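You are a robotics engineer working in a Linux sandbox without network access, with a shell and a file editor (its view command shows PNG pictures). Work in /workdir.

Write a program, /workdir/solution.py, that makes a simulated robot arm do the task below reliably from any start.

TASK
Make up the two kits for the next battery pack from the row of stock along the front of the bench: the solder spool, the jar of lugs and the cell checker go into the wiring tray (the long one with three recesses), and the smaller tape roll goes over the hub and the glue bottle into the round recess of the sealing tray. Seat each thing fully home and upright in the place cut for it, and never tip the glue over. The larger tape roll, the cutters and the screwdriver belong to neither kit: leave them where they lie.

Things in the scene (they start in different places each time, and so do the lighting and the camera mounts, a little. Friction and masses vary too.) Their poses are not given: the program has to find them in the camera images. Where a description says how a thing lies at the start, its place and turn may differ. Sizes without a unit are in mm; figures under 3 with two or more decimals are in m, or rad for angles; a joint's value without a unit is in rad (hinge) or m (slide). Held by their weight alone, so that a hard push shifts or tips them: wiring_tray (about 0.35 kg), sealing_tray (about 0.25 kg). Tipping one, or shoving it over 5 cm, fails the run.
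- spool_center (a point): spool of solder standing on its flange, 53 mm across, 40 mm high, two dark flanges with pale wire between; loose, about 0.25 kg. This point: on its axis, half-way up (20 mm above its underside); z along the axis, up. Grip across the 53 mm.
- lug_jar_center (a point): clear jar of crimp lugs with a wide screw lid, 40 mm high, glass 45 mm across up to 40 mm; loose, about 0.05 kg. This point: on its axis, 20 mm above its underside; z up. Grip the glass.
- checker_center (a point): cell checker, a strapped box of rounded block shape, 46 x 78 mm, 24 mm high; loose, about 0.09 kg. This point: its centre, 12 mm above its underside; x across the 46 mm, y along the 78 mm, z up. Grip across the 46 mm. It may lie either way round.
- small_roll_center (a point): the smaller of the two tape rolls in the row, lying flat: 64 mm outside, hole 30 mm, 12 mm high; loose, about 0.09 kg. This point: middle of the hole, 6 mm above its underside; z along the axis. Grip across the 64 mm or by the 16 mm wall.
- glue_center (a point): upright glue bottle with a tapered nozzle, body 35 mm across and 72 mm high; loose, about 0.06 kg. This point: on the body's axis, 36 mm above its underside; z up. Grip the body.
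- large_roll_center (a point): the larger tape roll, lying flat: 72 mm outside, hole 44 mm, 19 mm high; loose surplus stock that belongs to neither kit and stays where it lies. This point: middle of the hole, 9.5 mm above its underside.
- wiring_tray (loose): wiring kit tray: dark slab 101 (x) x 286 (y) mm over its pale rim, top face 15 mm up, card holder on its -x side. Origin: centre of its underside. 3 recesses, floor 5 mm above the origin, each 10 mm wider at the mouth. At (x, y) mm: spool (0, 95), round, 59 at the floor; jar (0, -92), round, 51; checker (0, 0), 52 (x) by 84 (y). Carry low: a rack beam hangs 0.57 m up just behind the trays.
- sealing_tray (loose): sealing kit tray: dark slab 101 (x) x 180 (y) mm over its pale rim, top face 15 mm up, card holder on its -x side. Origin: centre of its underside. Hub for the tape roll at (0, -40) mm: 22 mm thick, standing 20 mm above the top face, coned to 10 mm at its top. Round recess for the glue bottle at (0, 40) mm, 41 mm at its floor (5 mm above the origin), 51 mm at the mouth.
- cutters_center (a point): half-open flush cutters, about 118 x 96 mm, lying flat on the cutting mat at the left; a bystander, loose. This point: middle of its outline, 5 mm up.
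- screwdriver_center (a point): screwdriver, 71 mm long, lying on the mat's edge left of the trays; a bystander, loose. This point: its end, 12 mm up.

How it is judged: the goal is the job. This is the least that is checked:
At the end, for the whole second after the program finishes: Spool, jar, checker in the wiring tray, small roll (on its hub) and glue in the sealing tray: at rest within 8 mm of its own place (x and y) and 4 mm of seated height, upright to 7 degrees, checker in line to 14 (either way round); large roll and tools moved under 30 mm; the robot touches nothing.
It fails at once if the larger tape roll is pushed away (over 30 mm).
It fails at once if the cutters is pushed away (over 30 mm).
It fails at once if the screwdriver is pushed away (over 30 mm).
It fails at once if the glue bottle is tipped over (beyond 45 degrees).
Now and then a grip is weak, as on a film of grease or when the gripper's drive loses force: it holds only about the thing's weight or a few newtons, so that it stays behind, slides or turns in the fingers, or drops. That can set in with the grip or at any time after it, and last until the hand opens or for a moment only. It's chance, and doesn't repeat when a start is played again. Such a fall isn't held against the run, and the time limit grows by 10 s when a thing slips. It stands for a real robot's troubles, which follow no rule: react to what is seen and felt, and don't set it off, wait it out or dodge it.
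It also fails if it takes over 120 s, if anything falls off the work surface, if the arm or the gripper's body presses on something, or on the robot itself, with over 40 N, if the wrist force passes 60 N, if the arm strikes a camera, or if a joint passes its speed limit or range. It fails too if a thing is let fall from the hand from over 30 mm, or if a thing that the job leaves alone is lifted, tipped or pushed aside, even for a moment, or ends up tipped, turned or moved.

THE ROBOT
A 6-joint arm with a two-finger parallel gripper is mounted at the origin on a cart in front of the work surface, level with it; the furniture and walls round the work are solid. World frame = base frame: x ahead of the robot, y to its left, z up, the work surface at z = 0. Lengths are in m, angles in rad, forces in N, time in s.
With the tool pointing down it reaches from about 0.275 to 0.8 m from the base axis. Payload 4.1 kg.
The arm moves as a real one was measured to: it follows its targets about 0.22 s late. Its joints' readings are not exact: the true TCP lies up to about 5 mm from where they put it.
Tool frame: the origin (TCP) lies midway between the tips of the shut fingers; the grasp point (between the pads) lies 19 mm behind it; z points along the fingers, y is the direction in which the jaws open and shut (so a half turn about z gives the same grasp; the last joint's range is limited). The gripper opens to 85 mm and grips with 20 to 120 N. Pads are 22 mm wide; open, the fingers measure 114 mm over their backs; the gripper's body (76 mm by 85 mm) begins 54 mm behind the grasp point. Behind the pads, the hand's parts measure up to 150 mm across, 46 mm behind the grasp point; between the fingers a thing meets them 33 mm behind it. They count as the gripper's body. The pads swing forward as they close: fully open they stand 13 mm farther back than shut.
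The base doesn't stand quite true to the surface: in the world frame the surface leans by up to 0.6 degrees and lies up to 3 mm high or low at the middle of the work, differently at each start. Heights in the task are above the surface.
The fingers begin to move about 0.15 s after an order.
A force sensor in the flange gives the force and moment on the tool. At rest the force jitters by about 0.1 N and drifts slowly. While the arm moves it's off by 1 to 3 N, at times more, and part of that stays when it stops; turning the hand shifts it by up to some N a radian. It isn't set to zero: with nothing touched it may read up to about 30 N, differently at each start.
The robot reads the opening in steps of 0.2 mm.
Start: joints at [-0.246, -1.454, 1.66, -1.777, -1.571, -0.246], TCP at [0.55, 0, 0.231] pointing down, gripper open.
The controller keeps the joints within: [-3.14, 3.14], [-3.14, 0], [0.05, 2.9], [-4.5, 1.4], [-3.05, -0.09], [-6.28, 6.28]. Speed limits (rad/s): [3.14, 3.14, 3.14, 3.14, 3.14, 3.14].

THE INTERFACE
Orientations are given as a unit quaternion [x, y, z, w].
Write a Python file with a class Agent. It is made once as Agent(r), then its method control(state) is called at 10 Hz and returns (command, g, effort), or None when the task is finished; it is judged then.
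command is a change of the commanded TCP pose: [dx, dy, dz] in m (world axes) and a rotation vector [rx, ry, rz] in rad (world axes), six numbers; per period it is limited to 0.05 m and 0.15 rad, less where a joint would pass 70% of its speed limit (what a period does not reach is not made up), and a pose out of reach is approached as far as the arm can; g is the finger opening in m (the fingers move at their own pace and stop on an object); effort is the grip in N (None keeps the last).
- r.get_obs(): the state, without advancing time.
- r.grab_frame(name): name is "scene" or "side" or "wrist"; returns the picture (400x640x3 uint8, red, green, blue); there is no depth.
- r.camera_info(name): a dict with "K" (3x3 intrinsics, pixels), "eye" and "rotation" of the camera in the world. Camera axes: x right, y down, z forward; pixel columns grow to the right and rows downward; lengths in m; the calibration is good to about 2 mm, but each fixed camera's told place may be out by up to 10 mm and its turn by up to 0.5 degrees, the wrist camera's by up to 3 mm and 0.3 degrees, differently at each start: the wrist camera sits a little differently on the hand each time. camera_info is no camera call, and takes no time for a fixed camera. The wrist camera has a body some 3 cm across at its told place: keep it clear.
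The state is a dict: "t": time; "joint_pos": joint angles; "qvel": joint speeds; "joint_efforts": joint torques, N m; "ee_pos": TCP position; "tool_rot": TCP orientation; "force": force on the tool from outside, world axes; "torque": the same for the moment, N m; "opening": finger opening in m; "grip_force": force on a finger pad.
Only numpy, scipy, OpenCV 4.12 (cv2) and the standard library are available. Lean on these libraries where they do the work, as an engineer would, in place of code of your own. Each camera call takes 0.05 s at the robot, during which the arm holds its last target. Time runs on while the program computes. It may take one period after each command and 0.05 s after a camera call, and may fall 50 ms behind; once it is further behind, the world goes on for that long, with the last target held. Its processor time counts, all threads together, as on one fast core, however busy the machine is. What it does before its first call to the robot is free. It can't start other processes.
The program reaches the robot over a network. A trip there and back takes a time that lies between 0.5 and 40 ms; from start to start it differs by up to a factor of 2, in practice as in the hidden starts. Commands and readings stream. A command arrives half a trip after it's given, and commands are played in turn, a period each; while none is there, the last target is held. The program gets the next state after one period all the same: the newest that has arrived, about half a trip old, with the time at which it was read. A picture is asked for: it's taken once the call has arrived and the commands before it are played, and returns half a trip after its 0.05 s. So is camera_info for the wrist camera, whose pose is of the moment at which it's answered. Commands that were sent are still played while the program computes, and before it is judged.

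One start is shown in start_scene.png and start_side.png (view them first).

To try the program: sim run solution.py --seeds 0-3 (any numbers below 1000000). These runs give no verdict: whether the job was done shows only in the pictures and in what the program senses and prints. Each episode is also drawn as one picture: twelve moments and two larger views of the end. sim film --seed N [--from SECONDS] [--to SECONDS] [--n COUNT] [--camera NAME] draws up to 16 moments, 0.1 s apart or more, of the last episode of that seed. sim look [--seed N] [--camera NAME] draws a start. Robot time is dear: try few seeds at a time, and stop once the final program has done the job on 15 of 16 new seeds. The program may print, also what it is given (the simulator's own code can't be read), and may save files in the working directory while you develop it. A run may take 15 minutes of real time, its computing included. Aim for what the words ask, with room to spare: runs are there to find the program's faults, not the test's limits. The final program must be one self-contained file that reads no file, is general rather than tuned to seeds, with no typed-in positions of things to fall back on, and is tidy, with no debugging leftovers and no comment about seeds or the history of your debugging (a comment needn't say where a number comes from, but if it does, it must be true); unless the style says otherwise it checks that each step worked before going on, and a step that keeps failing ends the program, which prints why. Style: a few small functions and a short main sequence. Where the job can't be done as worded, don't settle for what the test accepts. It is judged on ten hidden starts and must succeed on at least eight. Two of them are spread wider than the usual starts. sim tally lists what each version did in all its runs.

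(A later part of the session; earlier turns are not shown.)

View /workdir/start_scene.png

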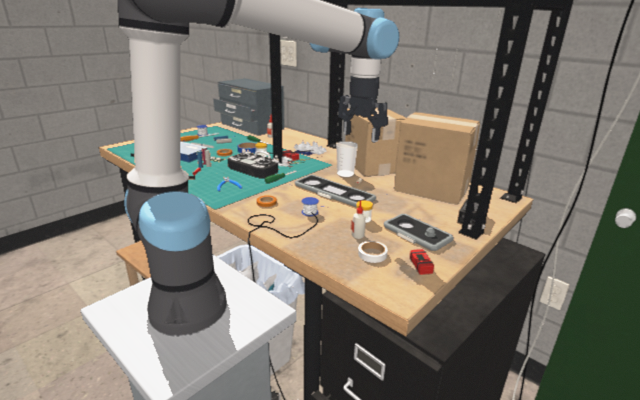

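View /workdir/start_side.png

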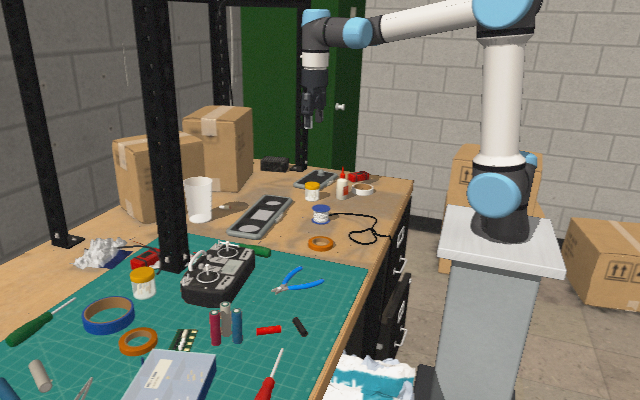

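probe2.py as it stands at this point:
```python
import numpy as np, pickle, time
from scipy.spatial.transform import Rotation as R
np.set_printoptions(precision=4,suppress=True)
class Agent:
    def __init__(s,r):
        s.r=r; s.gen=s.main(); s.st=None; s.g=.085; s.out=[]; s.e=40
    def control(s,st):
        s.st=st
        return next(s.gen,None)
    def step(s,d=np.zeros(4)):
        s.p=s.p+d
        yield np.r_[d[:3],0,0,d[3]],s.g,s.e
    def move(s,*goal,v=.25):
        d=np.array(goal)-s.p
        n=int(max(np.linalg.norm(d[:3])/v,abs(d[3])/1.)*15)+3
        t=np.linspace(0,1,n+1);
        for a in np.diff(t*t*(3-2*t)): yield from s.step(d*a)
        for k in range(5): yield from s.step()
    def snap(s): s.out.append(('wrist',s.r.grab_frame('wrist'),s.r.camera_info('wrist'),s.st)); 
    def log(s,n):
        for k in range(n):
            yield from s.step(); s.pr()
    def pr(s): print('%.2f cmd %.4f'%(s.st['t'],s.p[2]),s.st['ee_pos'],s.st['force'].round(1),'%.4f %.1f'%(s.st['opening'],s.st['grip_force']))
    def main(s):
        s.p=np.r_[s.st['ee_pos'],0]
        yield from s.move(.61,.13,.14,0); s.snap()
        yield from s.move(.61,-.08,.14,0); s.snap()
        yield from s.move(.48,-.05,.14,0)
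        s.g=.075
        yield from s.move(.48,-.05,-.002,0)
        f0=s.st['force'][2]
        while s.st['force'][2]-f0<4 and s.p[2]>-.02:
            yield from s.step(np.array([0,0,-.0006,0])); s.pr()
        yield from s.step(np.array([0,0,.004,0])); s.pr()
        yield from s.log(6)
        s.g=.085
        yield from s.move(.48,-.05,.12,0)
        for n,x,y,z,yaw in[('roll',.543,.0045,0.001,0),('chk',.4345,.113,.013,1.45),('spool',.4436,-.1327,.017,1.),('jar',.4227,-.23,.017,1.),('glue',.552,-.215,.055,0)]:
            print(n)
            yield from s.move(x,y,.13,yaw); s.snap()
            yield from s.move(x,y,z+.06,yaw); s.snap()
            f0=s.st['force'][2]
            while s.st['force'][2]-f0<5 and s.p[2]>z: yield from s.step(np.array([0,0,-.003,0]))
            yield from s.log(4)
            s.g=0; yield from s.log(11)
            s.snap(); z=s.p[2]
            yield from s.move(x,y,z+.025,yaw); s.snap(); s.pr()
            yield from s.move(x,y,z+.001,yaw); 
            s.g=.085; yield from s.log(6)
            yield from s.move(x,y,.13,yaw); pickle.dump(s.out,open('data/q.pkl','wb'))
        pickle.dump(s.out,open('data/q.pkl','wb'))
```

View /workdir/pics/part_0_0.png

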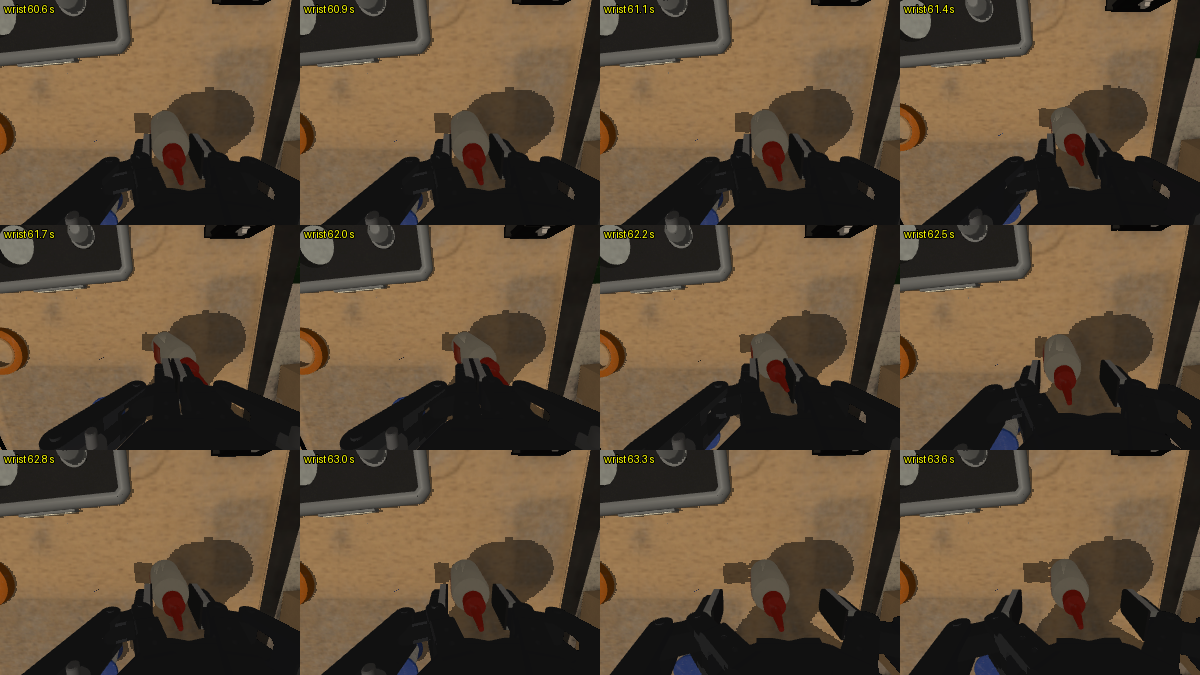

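```bash
cd /workdir; mkdir -p data/s; python3 - <<'E'
s=open('probe2.py').read()
s=s[:s.index("        yield from s.move(.61,.13")]+'''        s.snap()
        for x,y in[(.58,.15),(.42,.15),(.36,0),(.42,-.15),(.58,-.15)]:
            yield from s.move(x,y,.25,0,v=.33); s.snap()
        pickle.dump(s.out,open('data/s/%d.pkl'%time.time_ns(),'wb'))
'''
open('probe3.py','w').write(s)
E
sim run probe3.py --seeds 1-9 | grep -v drawn; python3 - <<'E'
import pickle,cv2,numpy as np,glob
rows=[]
for f in sorted(glob.glob('data/s/*')):
    o=pickle.load(open(f,'rb')); rows.append(np.hstack([x[1][:260,:,::-1] for x in o])); print(o[0][2]['K'][[0,0,1],[0,2,2]])
cv2.imwrite('m.png',cv2.resize(np.vstack(rows),None,fx=.52,fy=.52,interpolation=cv2.INTER_AREA))
E
```

View /workdir/m.png

```text
seed 1: ran (9.55 s)
  peaks (forces smoothed over 0.04 s; joint_speed as a share of its limit): {'wrist_N': 0.73, 'joint_speed': 0.19}
seed 2: ran (9.61 s)
  peaks (forces smoothed over 0.04 s; joint_speed as a share of its limit): {'wrist_N': 0.74, 'joint_speed': 0.19}
seed 3: ran (9.43 s)
  peaks (forces smoothed over 0.04 s; joint_speed as a share of its limit): {'wrist_N': 0.74, 'joint_speed': 0.19}
seed 4: ran (9.45 s)
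  peaks (forces smoothed over 0.04 s; joint_speed as a share of its limit): {'wrist_N': 0.73, 'joint_speed': 0.19}
seed 5: ran (9.43 s)
  peaks (forces smoothed over 0.04 s; joint_speed as a share of its limit): {'wrist_N': 0.74, 'joint_speed': 0.19}
seed 6: ran (9.61 s)
  peaks (forces smoothed over 0.04 s; joint_speed as a share of its limit): {'wrist_N': 0.73, 'joint_speed': 0.19}
seed 7: ran (9.47 s)
  peaks (forces smoothed over 0.04 s; joint_speed as a share of its limit): {'wrist_N': 0.74, 'joint_speed': 0.19}
seed 8: ran (9.49 s)
  peaks (forces smoothed over 0.04 s; joint_speed as a share of its limit): {'wrist_N': 0.74, 'joint_speed': 0.19}
seed 9: ran (9.61 s)
  peaks (forces smoothed over 0.04 s; joint_speed as a share of its limit): {'wrist_N': 0.73, 'joint_speed': 0.19}
9 run
[308.50932696 315.32280972 190.98209707]
[308.50932696 315.32280972 190.98209707]
[308.50932696 315.32280972 190.98209707]
[308.50932696 315.32280972 190.98209707]
[308.50932696 315.32280972 190.98209707]
[308.50932696 315.32280972 190.98209707]
[308.50932696 315.32280972 190.98209707]
[308.50932696 315.32280972 190.98209707]
[308.50932696 315.32280972 190.98209707]
```

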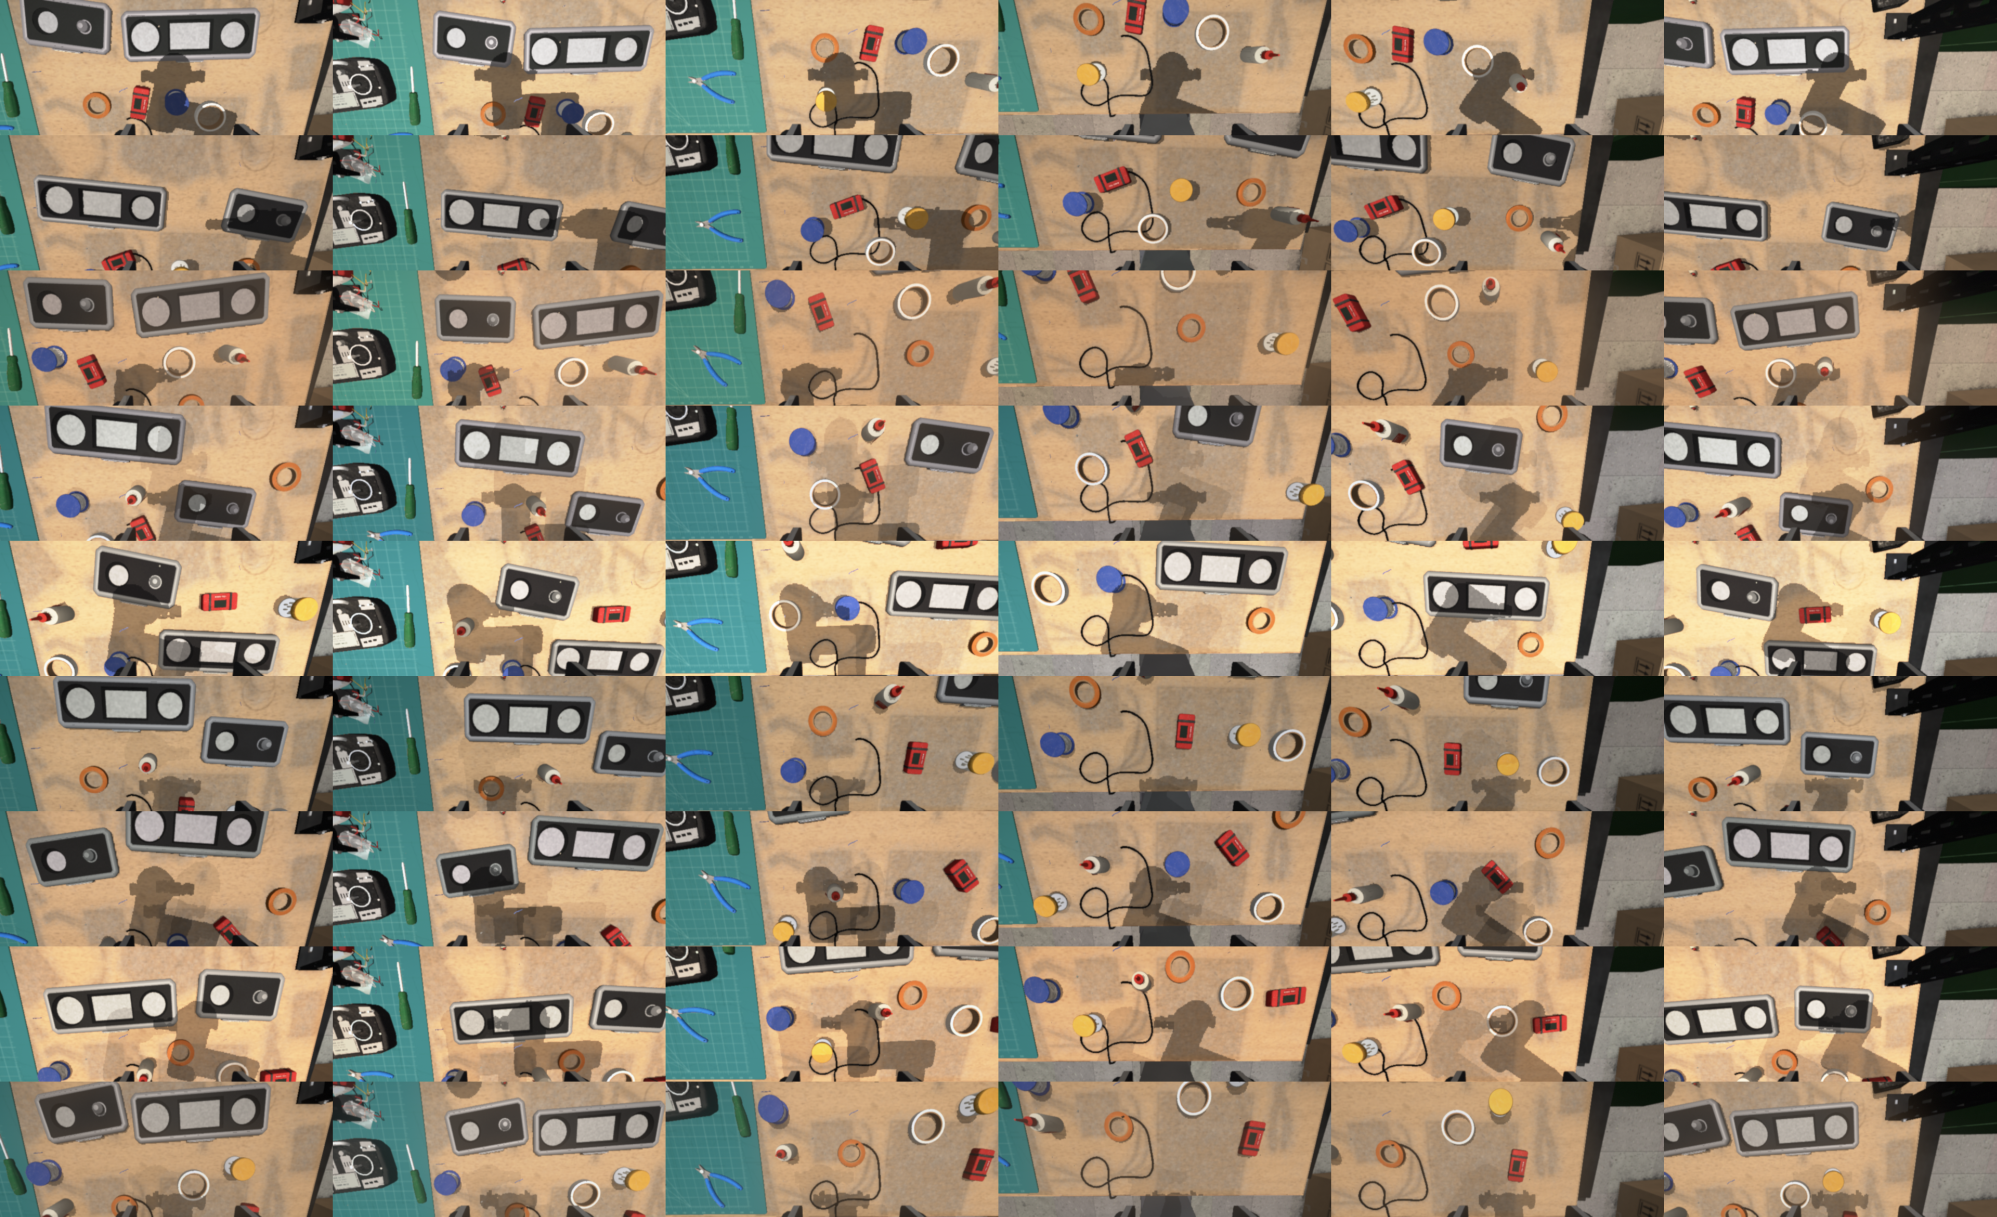

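```bash
cd /workdir; cat > col.py <<'E'
import pickle,cv2,numpy as np,glob
fs=sorted(glob.glob('data/s/*')); D=[pickle.load(open(f,'rb')) for f in fs]
rows=[]
for s,k in[(8,4),(8,3),(4,5),(7,2),(1,2),(2,2),(0,0),(6,2)]:
    im=D[s][k][1][:240]; L=np.log(cv2.GaussianBlur(im.astype(np.float32),(0,0),.7)+12)
    c=np.dstack([L[...,0]-L[...,1],L[...,1]-L[...,2]]); w=np.median(c[:,160:480].reshape(-1,2),0); print(w); c=c-w
    def f(d,pen):
        d=np.array(d)/np.linalg.norm(d); return np.clip(c@d-pen*abs(c@[-d[1],d[0]]),0,None)
    g=lambda *x:(np.dstack(x)*400).clip(0,255).astype(np.uint8)
    rows.append(np.hstack([im[...,::-1],g(f((-.4,-1),1),f((.1,.65),1),f((1.3,-.2),1)),g(*[f((.4,.45),1)]*3)]))
cv2.imwrite('m.png',np.vstack(rows))
E
python3 col.py
```

View /workdir/m.png

```text
[0.17359638 0.21696424]
[0.16058731 0.19800663]
[0.09920073 0.23343205]
[0.18687177 0.23701572]
[0.15797734 0.19132471]
[0.20210457 0.24183631]
[0.13378882 0.16158319]
[0.17333412 0.21082234]
```

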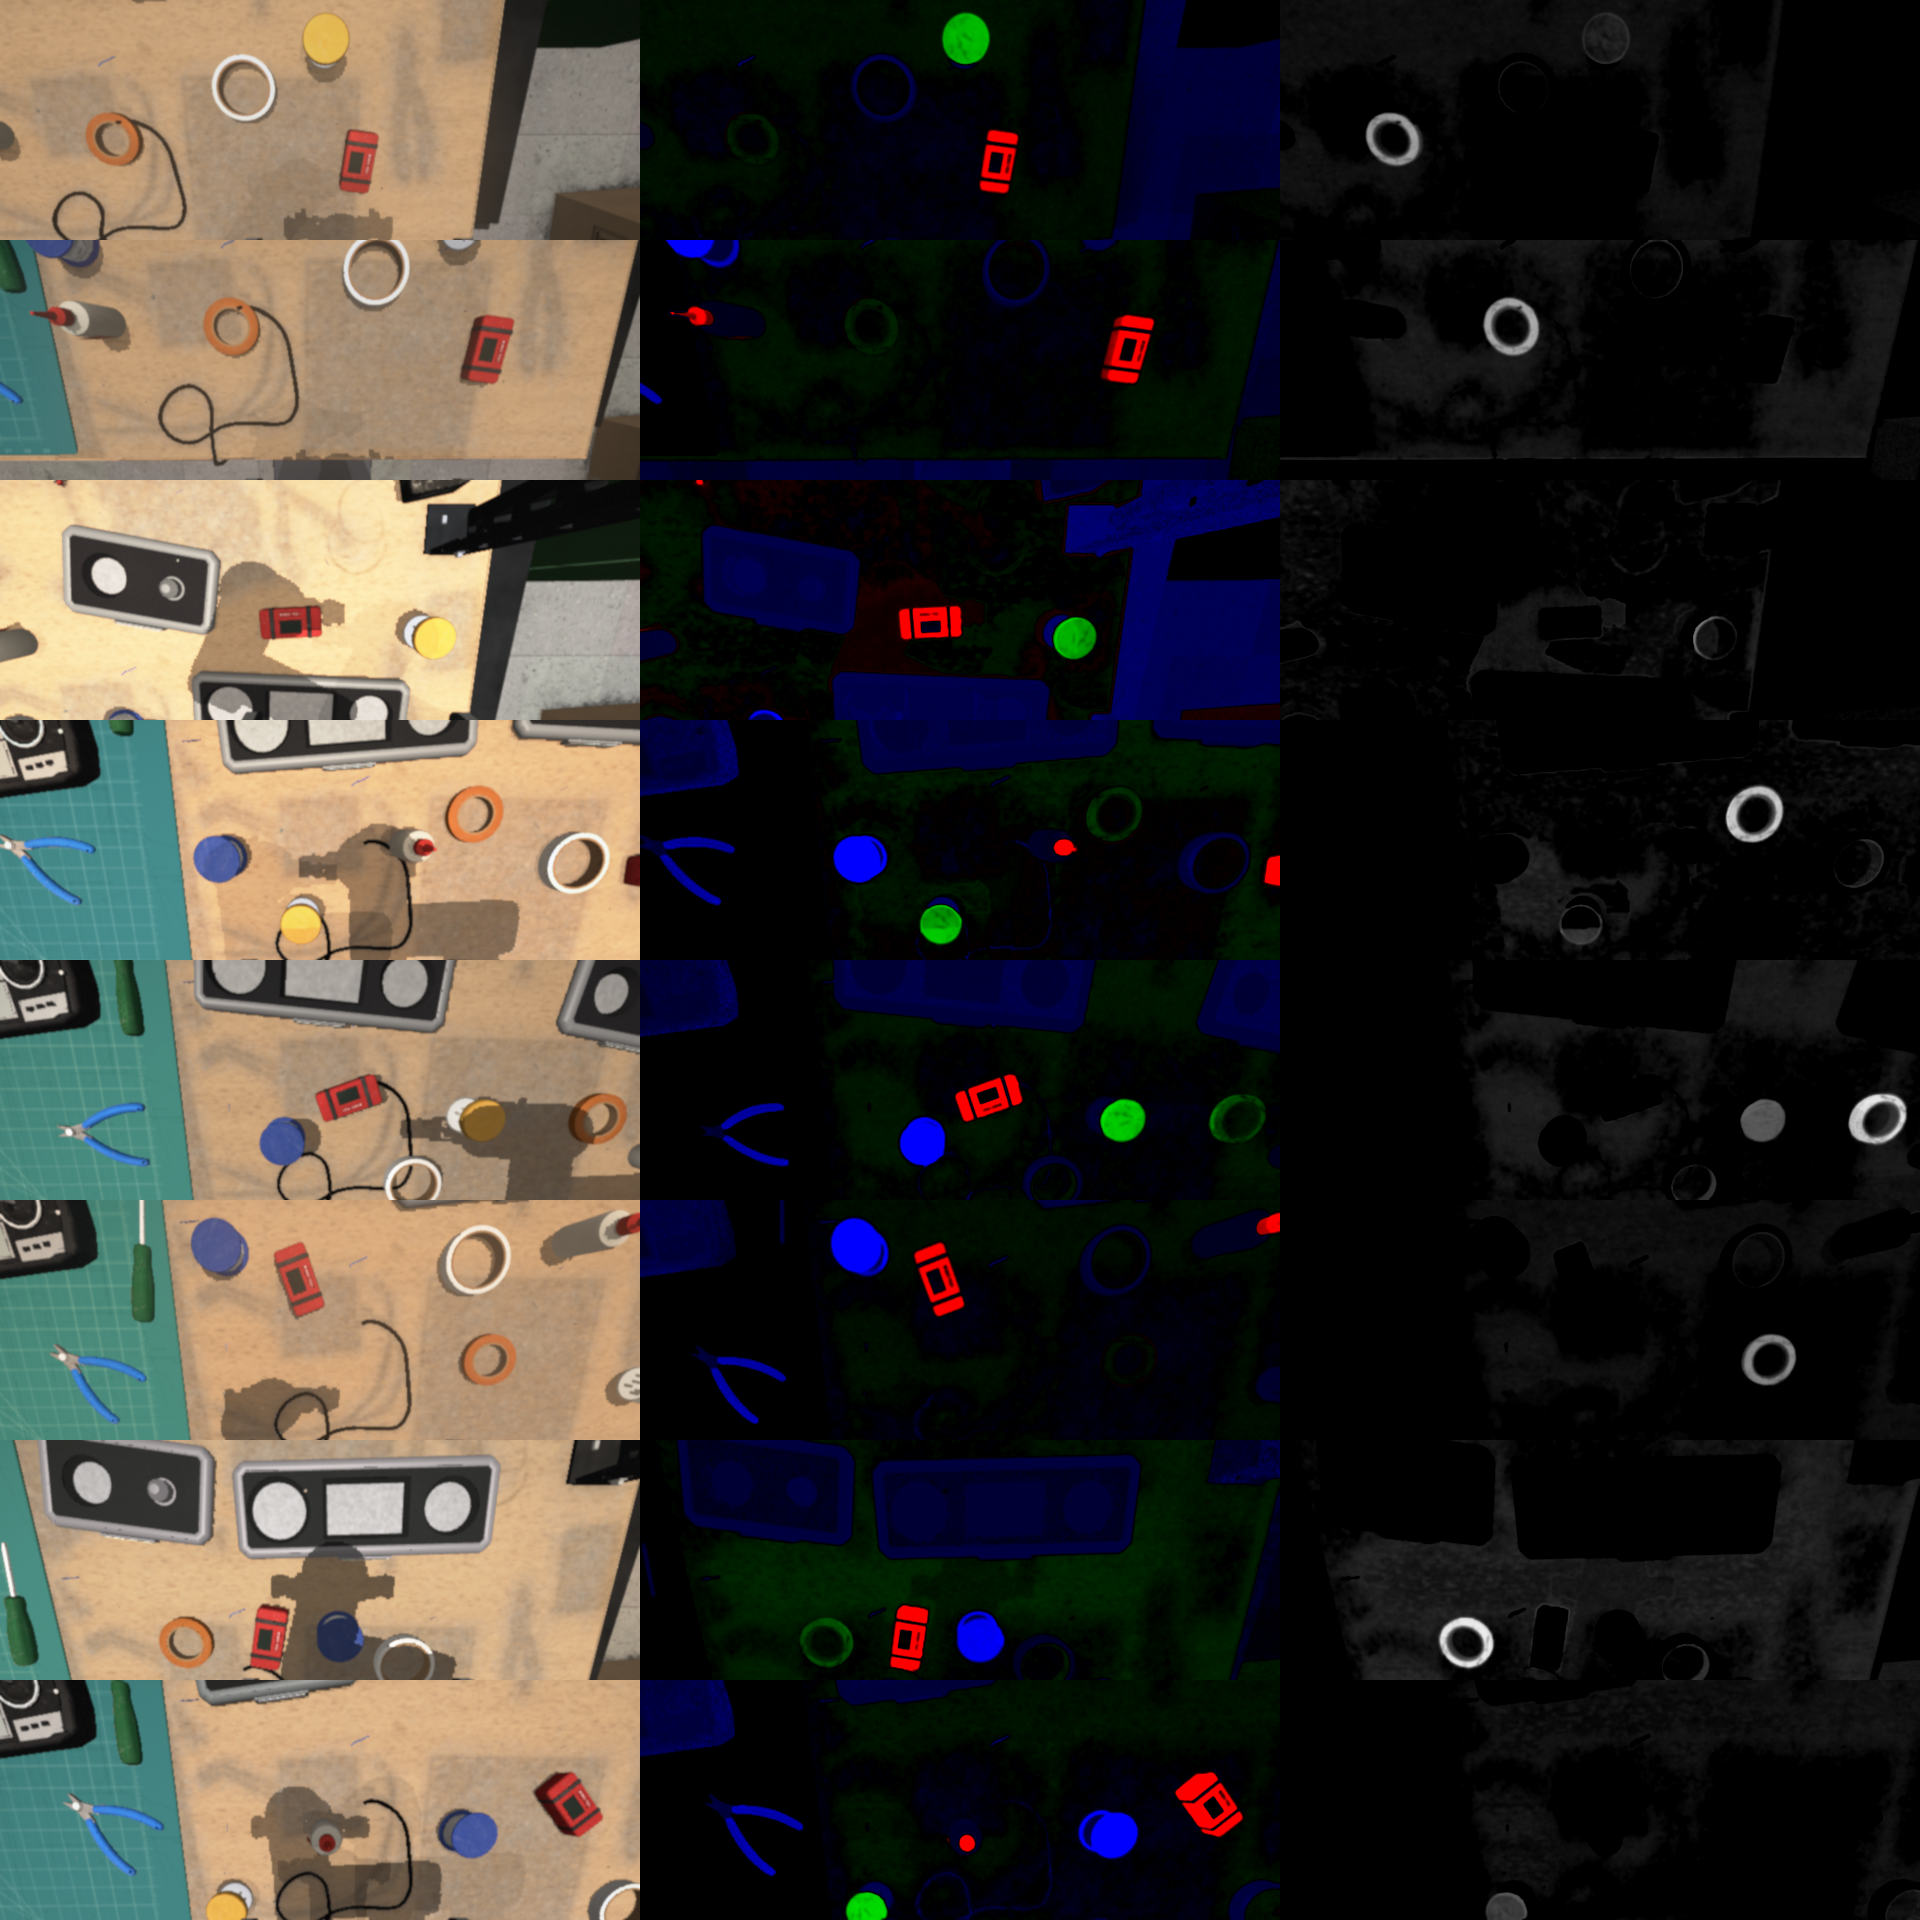

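```bash
cd /workdir; cat > solution.py <<'E'
"""Make up the wiring kit and the sealing kit.

The wrist camera surveys the bench; every body is found by template search and
then by fitting its outline to image edges. Each thing is picked in the jaw
direction with most room, carried low, lined up with its place in one picture
that shows both, lowered until it touches, and checked after release.

Poses are (x, y, z, yaw) in m and rad; a body's origin is mid-underside.
"""
from dataclasses import dataclass, field

import cv2
import numpy as np
from scipy.ndimage import map_coordinates
from scipy.optimize import least_squares
from scipy.spatial.transform import Rotation

MM = 0.001
PERIOD = 0.1
TRIES = 5
SURVEY = [(0.58, 0.15), (0.42, 0.15), (0.36, 0.0), (0.42, -0.15), (0.58, -0.15)]
SURVEY_Z = 0.25
HOVER_Z = 0.135          # the empty hand clears the glue nozzle
CARRY_GAP = 12 * MM      # under a carried thing
CREEP = 6 * MM           # per second; contact is stiff
GRIP_N, WEAK_N, TOUCH_N, BUMP_N = 40, 10, 3, 9
PLAY, SQUEEZE = 18 * MM, 5 * MM   # opening over and under a thing's width

# The map of the bench: corner, cell size, cell counts.
MAP_ORIGIN, CELL, MAP_SHAPE = np.array([0.22, -0.42]), 2 * MM, (310, 440)
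RACK_UPRIGHT = (0.68, -0.32), (0.78, -0.26)   # fixed furniture to keep clear of

# Colours as (log R/G, log G/B): the bench's, and the others' offsets from it.
WOOD = (0.17, 0.22)
TINTS = {"red": (1.3, -0.2), "orange": (0.4, 0.45), "yellow": (0.1, 0.65),
         "blue": (-0.4, -1.0), "green": (-1.0, -0.1)}
HAND_ROW = 238           # below this row of the wrist picture the hand is in view

# Prior spread of a pose in a fit.
UNKNOWN = (0.02, 0.02, 0.02, 0.2)
STANDING = (0.01, 0.01, 0.0003, 0.1)
ROUGHLY_KNOWN = (0.005, 0.005, 0.003, 0.05)
GOOD_FIT = 0.45          # share of an outline that must lie on edges


class Failure(Exception):
    """A step did not work."""


# ---------------------------------------------------------------- the bodies

def disc(diameter, *heights, y=0):
    """Points round a circle at each height; sizes in mm."""
    a = np.linspace(0, 2 * np.pi, 40, endpoint=False)
    ring = np.c_[np.cos(a), np.sin(a)] * diameter / 2 + (0, y)
    return MM * np.array([(*p, z) for z in heights for p in ring])


def block(dx, dy, *heights, corner=0, x=0):
    """Corners of a rectangle, cut off by `corner`, at each height; sizes in mm."""
    return MM * np.array([(x + i * (dx / 2 - a), j * (dy / 2 - corner + a), z) for z in heights
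                          for i in (-1, 1) for j in (-1, 1) for a in (0, corner)])


def turn(points, yaw):
    return Rotation.from_euler("z", yaw).apply(points)


def wrap(angle, period=2 * np.pi):
    return (angle + period / 2) % period - period / 2


@dataclass(eq=False)
class Body:
    name: str
    colour: str
    outlines: list           # convex parts: (points, +1 if the colour is inside, else -1)
    solids: list             # convex parts that take up room
    yaws: tuple = (0,)       # turns to search through
    pose: np.ndarray = None

    def world(self, points, pose=None):
        pose = self.pose if pose is None else pose
        return turn(points, pose[3]) + pose[:3]


@dataclass(eq=False, kw_only=True)
class Thing(Body):
    width: float             # between the pads
    grip_z: float            # TCP over the underside
    tray: Body
    seat: tuple              # in the tray's frame

    @property
    def is_round(self):
        return len(self.yaws) == 1

    def home(self):
        return np.r_[self.tray.world(self.seat), self.tray.pose[3]]


def make_tray(name, length, marks, extras=()):
    face = block(81, length - 20, 16, corner=4)
    solids = [block(101, length, 0, 17), block(10, 64, 0, 24, x=-54), *extras]
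    return Body(name, "pale", [(face, -1)] + [(m, 1) for m in marks], solids,
                np.radians(np.arange(-75, 76, 3)))


def make_bodies():
    """The trays, the large roll, and the things in their preferred order."""
    hub = np.r_[disc(28, 15, y=-40), disc(22, 28, y=-40), disc(10, 35, y=-40)]
    wiring = make_tray("wiring tray", 286, [disc(59, 5, y=95), block(52, 84, 5), disc(51, 5, y=-92)])
    sealing = make_tray("sealing tray", 180, [disc(41, 5, y=40), hub], [hub])
    large = Body("large roll", "pale", [(disc(72, 19), 1), (disc(59, 19), -1)], [disc(72, 0, 19)])
    nozzle = np.r_[disc(17, 76, 87), disc(3, 111)]
    box = block(36, 74, 2, 23, corner=3)
    things = [
        Thing("small roll", "orange", [(disc(64, 0, 12), 1), (disc(42, 12), -1)], [disc(64, 0, 12)],
              width=63 * MM, grip_z=-3 * MM, tray=sealing, seat=(0, -0.040, 0.015)),
        Thing("checker", "red", [(box, 1)], [box], np.radians(np.arange(-90, 90, 6)),
              width=36 * MM, grip_z=12 * MM, tray=wiring, seat=(0, 0, 0.005)),
        Thing("glue", "red", [(disc(17, 76, 87), 1)], [disc(35, 0, 74), nozzle],
              width=35 * MM, grip_z=49 * MM, tray=sealing, seat=(0, 0.040, 0.005)),
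        Thing("jar", "yellow", [(disc(47, 40, 48), 1)], [disc(48, 0, 48)],
              width=45 * MM, grip_z=13 * MM, tray=wiring, seat=(0, -0.092, 0.005)),
        Thing("spool", "blue", [(disc(53, 0, 40), 1)], [disc(53, 0, 40)],
              width=53 * MM, grip_z=12 * MM, tray=wiring, seat=(0, 0.095, 0.005))]
    return [wiring, sealing, large], things


# -------------------------------------------------------------------- seeing

def fill(image, points, value):
    """Paint the convex hull of some (column, row) points."""
    cv2.fillConvexPoly(image, cv2.convexHull(np.int32(np.round(points * 16))), value, shift=4)


def cells(xy):
    """Map (column, row) of world points."""
    return ((np.asarray(xy)[..., :2] - MAP_ORIGIN) / CELL)[..., ::-1]


class View:
    """A wrist picture and the camera that took it."""

    def __init__(self, rgb, info):
        self.eye = np.asarray(info["eye"])
        self.matrix = np.asarray(info["K"]) @ Rotation.from_quat(info["rotation"]).as_matrix().T
        self.log = np.log(cv2.GaussianBlur(np.float32(rgb), (0, 0), 0.7) + 12)
        chroma = -np.diff(self.log)
        sample = chroma[::8, ::8].reshape(-1, 2)
        wood = sample[np.linalg.norm(sample - WOOD, axis=1) < 0.15]
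        self.chroma = chroma - np.float32(np.median(np.r_[wood, [WOOD]], axis=0))

    def project(self, points):
        p = (points - self.eye) @ self.matrix.T
        return p[:, :2] / np.maximum(p[:, 2:], 0.01)

    def strength(self, colour):
        """How much of a colour each pixel shows; tints are blind to shadow."""
        if colour == "pale":
            return self.log[..., 2].copy()
        a, b = np.float32(TINTS[colour] / np.linalg.norm(TINTS[colour]))
        u, v = self.chroma[..., 0], self.chroma[..., 1]
        return np.maximum(a * u + b * v - abs(a * v - b * u), 0)

    def usable(self, hidden=(), rows=HAND_ROW):
        """Mask of the pixels above `rows` that show none of the hidden bodies."""
        mask = np.ones(self.log.shape[:2], np.uint8)
        mask[rows:] = 0
        for body in hidden:
            for solid in body.solids:
                fill(mask, self.project(body.world(solid)), 0)
        return cv2.erode(mask, np.ones((5, 5), np.uint8), borderValue=0)


def mosaic(views, colour, z, hidden=()):
    """Mean strength of a colour over the map, as if all lay at height z."""
    total, count = np.zeros((2, *MAP_SHAPE), np.float32)
    for view in views:
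        plane = np.c_[(0, CELL, 0), (CELL, 0, 0), np.r_[MAP_ORIGIN, z] - view.eye]
        value, seen = (cv2.warpPerspective(np.float32(image), view.matrix @ plane, MAP_SHAPE[::-1],
                                           flags=cv2.INTER_LINEAR | cv2.WARP_INVERSE_MAP)
                       for image in (view.strength(colour), view.usable(hidden)))
        total += value * seen
        count += seen
    mean = total / np.maximum(count, 1e-6)
    return np.where(count > 0.5, mean, np.median(mean[count > 0.5]))


def template(body, yaw):
    """Zero-mean picture of the body from above, at map scale."""
    half = int(np.linalg.norm(body.outlines[0][0][:, :2], axis=1).max() / CELL) + 6
    image, mask = np.zeros((2, 2 * half + 1, 2 * half + 1), np.float32)
    parts = [(turn(points, yaw)[:, 1::-1] / CELL + half, sign) for points, sign in body.outlines]
    fill(mask, parts[0][0], 1)
    mask = cv2.dilate(mask, cv2.getStructuringElement(cv2.MORPH_ELLIPSE, (9, 9)))
    image[:] = -parts[0][1]
    for points, sign in parts:
        fill(image, points, sign)
    return (image - image[mask > 0].mean()) * mask


def search(body, views, hidden):
    """The pose on the bench at which the body's template matches best."""
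    image = mosaic(views, body.colour, body.outlines[0][0][:, 2].max(), hidden)
    matches = []
    for yaw in body.yaws:
        _, score, _, cell = cv2.minMaxLoc(cv2.filter2D(image, -1, template(body, yaw)))
        matches.append((score, *(MAP_ORIGIN + CELL * np.array(cell[::-1])), 0, yaw))
    return np.array(max(matches)[1:])


def find_edges(body, view, strength, usable, reach):
    """Look for edges within `reach` pixels of the body's projected outlines.

    Rows: body point (3), image normal (2), edge offset along it (NaN if none).
    """
    rows, steps = [], np.arange(-reach - 1, reach + 1.1, 0.5)
    for points, sign in body.outlines:
        pixels = view.project(body.world(points))
        hull = cv2.convexHull(np.float32(pixels), returnPoints=False).ravel()
        hull = np.r_[hull, hull[0]]
        sides = np.diff(pixels[hull], axis=0)
        lengths = np.linalg.norm(sides, axis=1)
        arc = np.r_[0, np.cumsum(lengths)]
        at = np.arange(0.5, arc[-1], max(3, arc[-1] / 150))
        side = np.searchsorted(arc, at) - 1
        normal = sides[side, ::-1] * (1, -1) / lengths[side, None]
        point = np.column_stack([np.interp(at, arc, c) for c in points[hull].T])
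        pixel = view.project(body.world(point))
        line = (pixel[:, None] + steps[:, None] * normal[:, None]).transpose(2, 0, 1)[::-1]
        profile = sign * map_coordinates(strength, line, order=1)
        drop = profile[:, :-4] - profile[:, 4:]
        peak = drop.max(axis=1)
        weight = np.maximum(drop - 0.7 * peak[:, None], 1e-9) * (abs(steps[2:-2] - steps[2 + drop.argmax(axis=1), None]) < 2)
        offset = np.where(peak > 0.1, weight @ steps[2:-2] / weight.sum(axis=1), np.nan)
        seen = map_coordinates(usable, pixel.T[::-1], order=0) > 0
        rows.append(np.c_[point, normal, offset + (pixel * normal).sum(axis=1)][seen])
    return np.vstack(rows)


def fit(body, views, spread, hidden=(), rows=HAND_ROW):
    """Refine the body's pose; return the share of its outline that lies on edges."""
    prior = body.pose
    images = [(view.strength(body.colour), view.usable(hidden, rows)) for view in views]

    def misses(pose):
        return np.concatenate([(view.project(body.world(e[:, :3], pose)) * e[:, 3:5]).sum(axis=1) - e[:, 5]
                               for view, e in zip(views, edges)])

    def residuals(pose):
        miss = np.nan_to_num(misses(pose))
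        return np.r_[miss / np.sqrt(1 + (4 * miss / reach) ** 2), 2 * (pose - prior) / spread]

    for reach in (12, 8, 4, 3):
        edges = [find_edges(body, view, *image, reach) for view, image in zip(views, images)]
        body.pose = least_squares(residuals, body.pose, x_scale=spread, method="trf", max_nfev=12).x
    on_edge = abs(misses(body.pose)) < 1.5
    return on_edge.sum() / max(len(on_edge), 20)


def locate(bodies, views):
    """Find all the bodies; of two in one colour, the earlier is masked for the later."""
    for i, body in enumerate(bodies):
        hidden = [other for other in bodies[:i] if other.colour == body.colour]
        body.pose = search(body, views, hidden)
        quality = fit(body, views, UNKNOWN, hidden)
        print(body.name, np.round(body.pose * [1e3, 1e3, 1e3, 57.3], 1), round(quality, 2))
E
cat > off.py <<'E'
import pickle,glob,time,sys
from solution import *
np.set_printoptions(suppress=True)
ims=[]
for f in sorted(glob.glob('data/s/*')):
    o=pickle.load(open(f,'rb')); t=time.process_time(); V=[View(x[1],x[2]) for x in o]
    fx,th=make_bodies(); B=fx+th; locate(B,V); print('cpu',time.process_time()-t)
    res=[]
    for b in B:
        r=[]
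        for ol in b.outlines:
            b2=Body('',b.colour,[ol],[],pose=b.pose); m=[]
            for v in V:
                e=find_edges(b2,v,v.strength(b.colour),v.usable(),3); m+=list(e[:,5]-(v.project(b.world(e[:,:3]))*e[:,3:5]).sum(1))
            r.append(round(float(np.nanmedian(m)),2))
        res.append(r)
    print(res)
    P=np.array([b.pose for b in B]); A=np.c_[P[:,:2]-(.5,0),np.ones(8)]; c=np.linalg.lstsq(A,P[:,2])[0]; print('zres',((P[:,2]-A@c)*1e3).round(1),c.round(4))
E
python3 off.py
```

```text
wiring tray [657.  -38.7  -0.4   1.9] 0.53
sealing tray [679.5 221.4  -2.7  -9. ] 0.52
large roll [474.8 -91.8  -3.   -0.6] 0.83
small roll [502.3 178.4  -1.   -1.4] 0.66
checker [510.1  74.   -0.9  80. ] 0.61
glue [ 427.  -184.5   -8.8   -1. ] 0.7
jar [387.1 175.9   2.1   2.8] 0.97
spool [514.7  -9.2  -1.2   0.6] 0.85
cpu 1.197225843
[[-2.17, 0.95, 1.09, 0.53], [-1.55, 0.99, 0.05], [0.44, 0.33], [-0.97, 1.45], [-1.11], [-0.94], [-0.42], [-0.87]]
zres [ 3.  -3.   0.8 -1.   0.6 -3.7  1.8  1.5] [-0.0022  0.0146 -0.0025]
wiring tray [586.3 158.    1.3  -5. ] 0.58
sealing tray [ 561.5 -212.3   -2.4  -10. ] 0.6
large roll [338.1  39.8  -2.4   0.2] 0.99
small roll [ 422.7 -190.5   -4.1    3.1] 0.7
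checker [449.5 127.7  -1.5  19.1] 0.66
glue [ 372.1 -266.7   -9.4   -0.1] 0.68
jar [427.4 -21.3   1.8  -2.3] 0.98
spool [398.2 207.3  -0.8  -2. ] 0.93
cpu 1.1395689720000002
[[-2.18, 0.3, 0.7, 0.65], [-0.92, 0.13, -0.32], [0.45, 0.2], [-0.88, 1.46], [-0.98], [-0.62], [-0.19], [-0.83]]
zres [-1.   0.5  0.7  0.7 -1.3 -2.9  4.2 -0.8] [ 0.0151  0.0129 -0.0011]
wiring tray [655.9 -60.4  -1.9   6.4] 0.6
sealing tray [659.7 217.8  -5.2  -1.6] 0.5
large roll [535.3 -16.1  -0.2   0.4] 0.82
small roll [421.3 -49.1   0.4   2.5] 0.81
checker [514.7 185.3   0.5 -70.3] 0.63
glue [736.6 425.6   4.3   0. ] 0.55
jar [ 389.7 -246.4    3.4   -2.7] 0.9
spool [547.5 271.1   1.3  -2.1] 0.91
cpu 1.1369453630000002
[[-1.87, 0.51, 0.69, 0.38], [-1.78, 0.68, 0.01], [0.32, 0.62], [-0.57, 0.94], [-0.95], [0.06], [-0.23], [-0.89]]
zres [-0.1 -4.8 -0.2 -0.9 -0.9  4.5  2.7 -0.2] [-0.0131  0.0055  0.0006]
wiring tray [671.1 119.    2.1  -5.2] 0.52
sealing tray [ 516.3 -100.1   -2.2   -6.9] 0.51
large roll [408.8 178.4   1.3   0.2] 0.87
small roll [ 581.5 -254.5    3.7    1.8] 0.63
checker [451.2  68.8   0.5 -65.6] 0.59
glue [546.1  78.7  -1.5  -0.5] 0.54
jar [ 355.  -309.7    2.7   -0.1] 0.9
spool [523.4 223.4   3.4  -1.8] 0.74
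cpu 1.1409878450000006
[[-2.08, 0.7, 0.37, 0.71], [-1.96, 0.68, 0.05], [0.42, 0.32], [-1.04, 1.41], [-1.08], [-0.87], [0.02], [-1.04]]
zres [ 0.8 -3.6  0.4  1.9 -0.6 -2.7  1.2  2.5] [ 0.0013 -0.0016  0.0012]
wiring tray [ 483.5 -113.    -4.4   -2.8] 0.62
sealing tray [651.6  76.8  -6.1 -10.3] 0.51
large roll [442.5 271.   -1.5   0.2] 0.94
small roll [ 369.  -222.1   -3.4   -1.8] 0.72
checker [ 605.9 -101.4   -3.2    1.1] 0.64
glue [580.4 239.1  -2.1  -0.1] 0.59
jar [ 591.  -266.6   -0.3    0.3] 0.96
spool [460.4 128.5  -1.1   1.2] 0.98
cpu 1.18036442
[[-1.02, 0.92, 0.88, 0.73], [-1.63, 1.18, 0.25], [0.41, 0.24], [-0.88, 1.18], [-1.01], [-0.7], [-0.33], [-0.96]]
zres [-1.7 -2.8  0.7 -1.2  0.   0.8  2.9  1.3] [-0.0046  0.0007 -0.0026]
wiring tray [670.9  97.9   5.9  -0.8] 0.5
sealing tray [ 593.9 -158.2    3.2   -3.5] 0.54
large roll [ 394.8 -270.9    3.7   -0.6] 0.99
small roll [507.7 182.2   8.2  -0.8] 0.64
checker [425.8 -33.4   2.7  86.1] 0.66
glue [552.6  51.2   1.8   0.7] 0.52
jar [ 419.7 -159.7    6.7   -1.4] 0.87
spool [399.5 250.8   6.7   1.3] 0.92
cpu 1.190273433999999
[[-2.45, 0.57, 1.06, 0.8], [-1.97, 0.68, 0.07], [0.32, 0.18], [-1.16, 1.32], [-0.94], [-1.21], [-0.32], [-1.07]]
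zres [ 1.1 -0.2  0.1  2.2 -2.3 -3.2  2.5 -0.2] [-0.0041  0.0062  0.0049]
wiring tray [692.3 -48.8   1.1  -3.2] 0.54
sealing tray [633.7 212.4   2.6   6.4] 0.47
large roll [ 330.5 -239.4   -2.5   -1. ] 1.0
small roll [ 537.6 -255.4   -1.6   -2.4] 0.57
checker [ 463.9 -136.9    1.6  -49.1] 0.64
glue [429.3 156.2  -2.5   1.2] 0.6
jar [342.7 273.6   5.7  -3. ] 1.0
spool [431.3 -13.7   0.8   0.6] 0.82
cpu 1.1655810760000005
[[-2.18, 0.78, 1.03, 0.74], [-2.01, 0.78, 0.01], [0.33, 0.04], [-1.17, 1.3], [-0.96], [-1.14], [-0.33], [-0.39]]
zres [ 0.5 -0.2 -0.9 -0.2  2.1 -4.5  2.9  0.3] [0.0016 0.0085 0.0007]
wiring tray [604.8 133.    2.    4.7] 0.54
sealing tray [ 630.5 -146.6    0.3   -2.7] 0.57
large roll [ 443.6 -147.9    0.8    0.3] 0.98
small roll [499.8 -21.4  -0.5  -0. ] 0.74
checker [ 437.5 -260.7    1.7    6.1] 0.66
glue [465.9  60.   -3.4   6.2] 0.89
jar [376.1 185.3   3.1   1.4] 0.98
spool [450.3 279.1   1.    0.1] 0.95
cpu 1.169799622000001
[[-2.19, 0.4, 0.86, 1.11], [-1.29, 0.6, 0.07], [0.43, 0.33], [-0.87, 1.29], [-0.88], [-1.0], [-0.28], [-1.0]]
zres [ 1.6  0.2  0.2 -1.   1.2 -4.2  2.   0. ] [-0.0028  0.001   0.0006]
wiring tray [662.5 -59.3  -2.6   3.8] 0.58
sealing tray [665.9 194.5 -11.4  10. ] 0.55
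large roll [507.8 -49.7   0.1   0.3] 0.91
small roll [448.8 115.8  -0.5  -2. ] 0.67
checker [ 422.6 -186.8   -1.4   82.2] 0.67
glue [454.2 263.5  -5.3   4.8] 0.8
jar [ 553.2 -143.2    5.1    0. ] 0.84
spool [541.1 286.1   0.9  -1.9] 0.92
cpu 1.1727398989999998
[[-1.42, 0.7, 1.11, 0.79], [-0.6, 1.11, -0.07], [0.39, 0.56], [-0.78, 1.01], [-0.82], [-0.7], [-0.19], [-0.78]]
zres [ 0.2 -5.6  0.5  0.7 -4.1 -2.3  5.1  5.6] [-0.0169 -0.0115 -0.0008]
```

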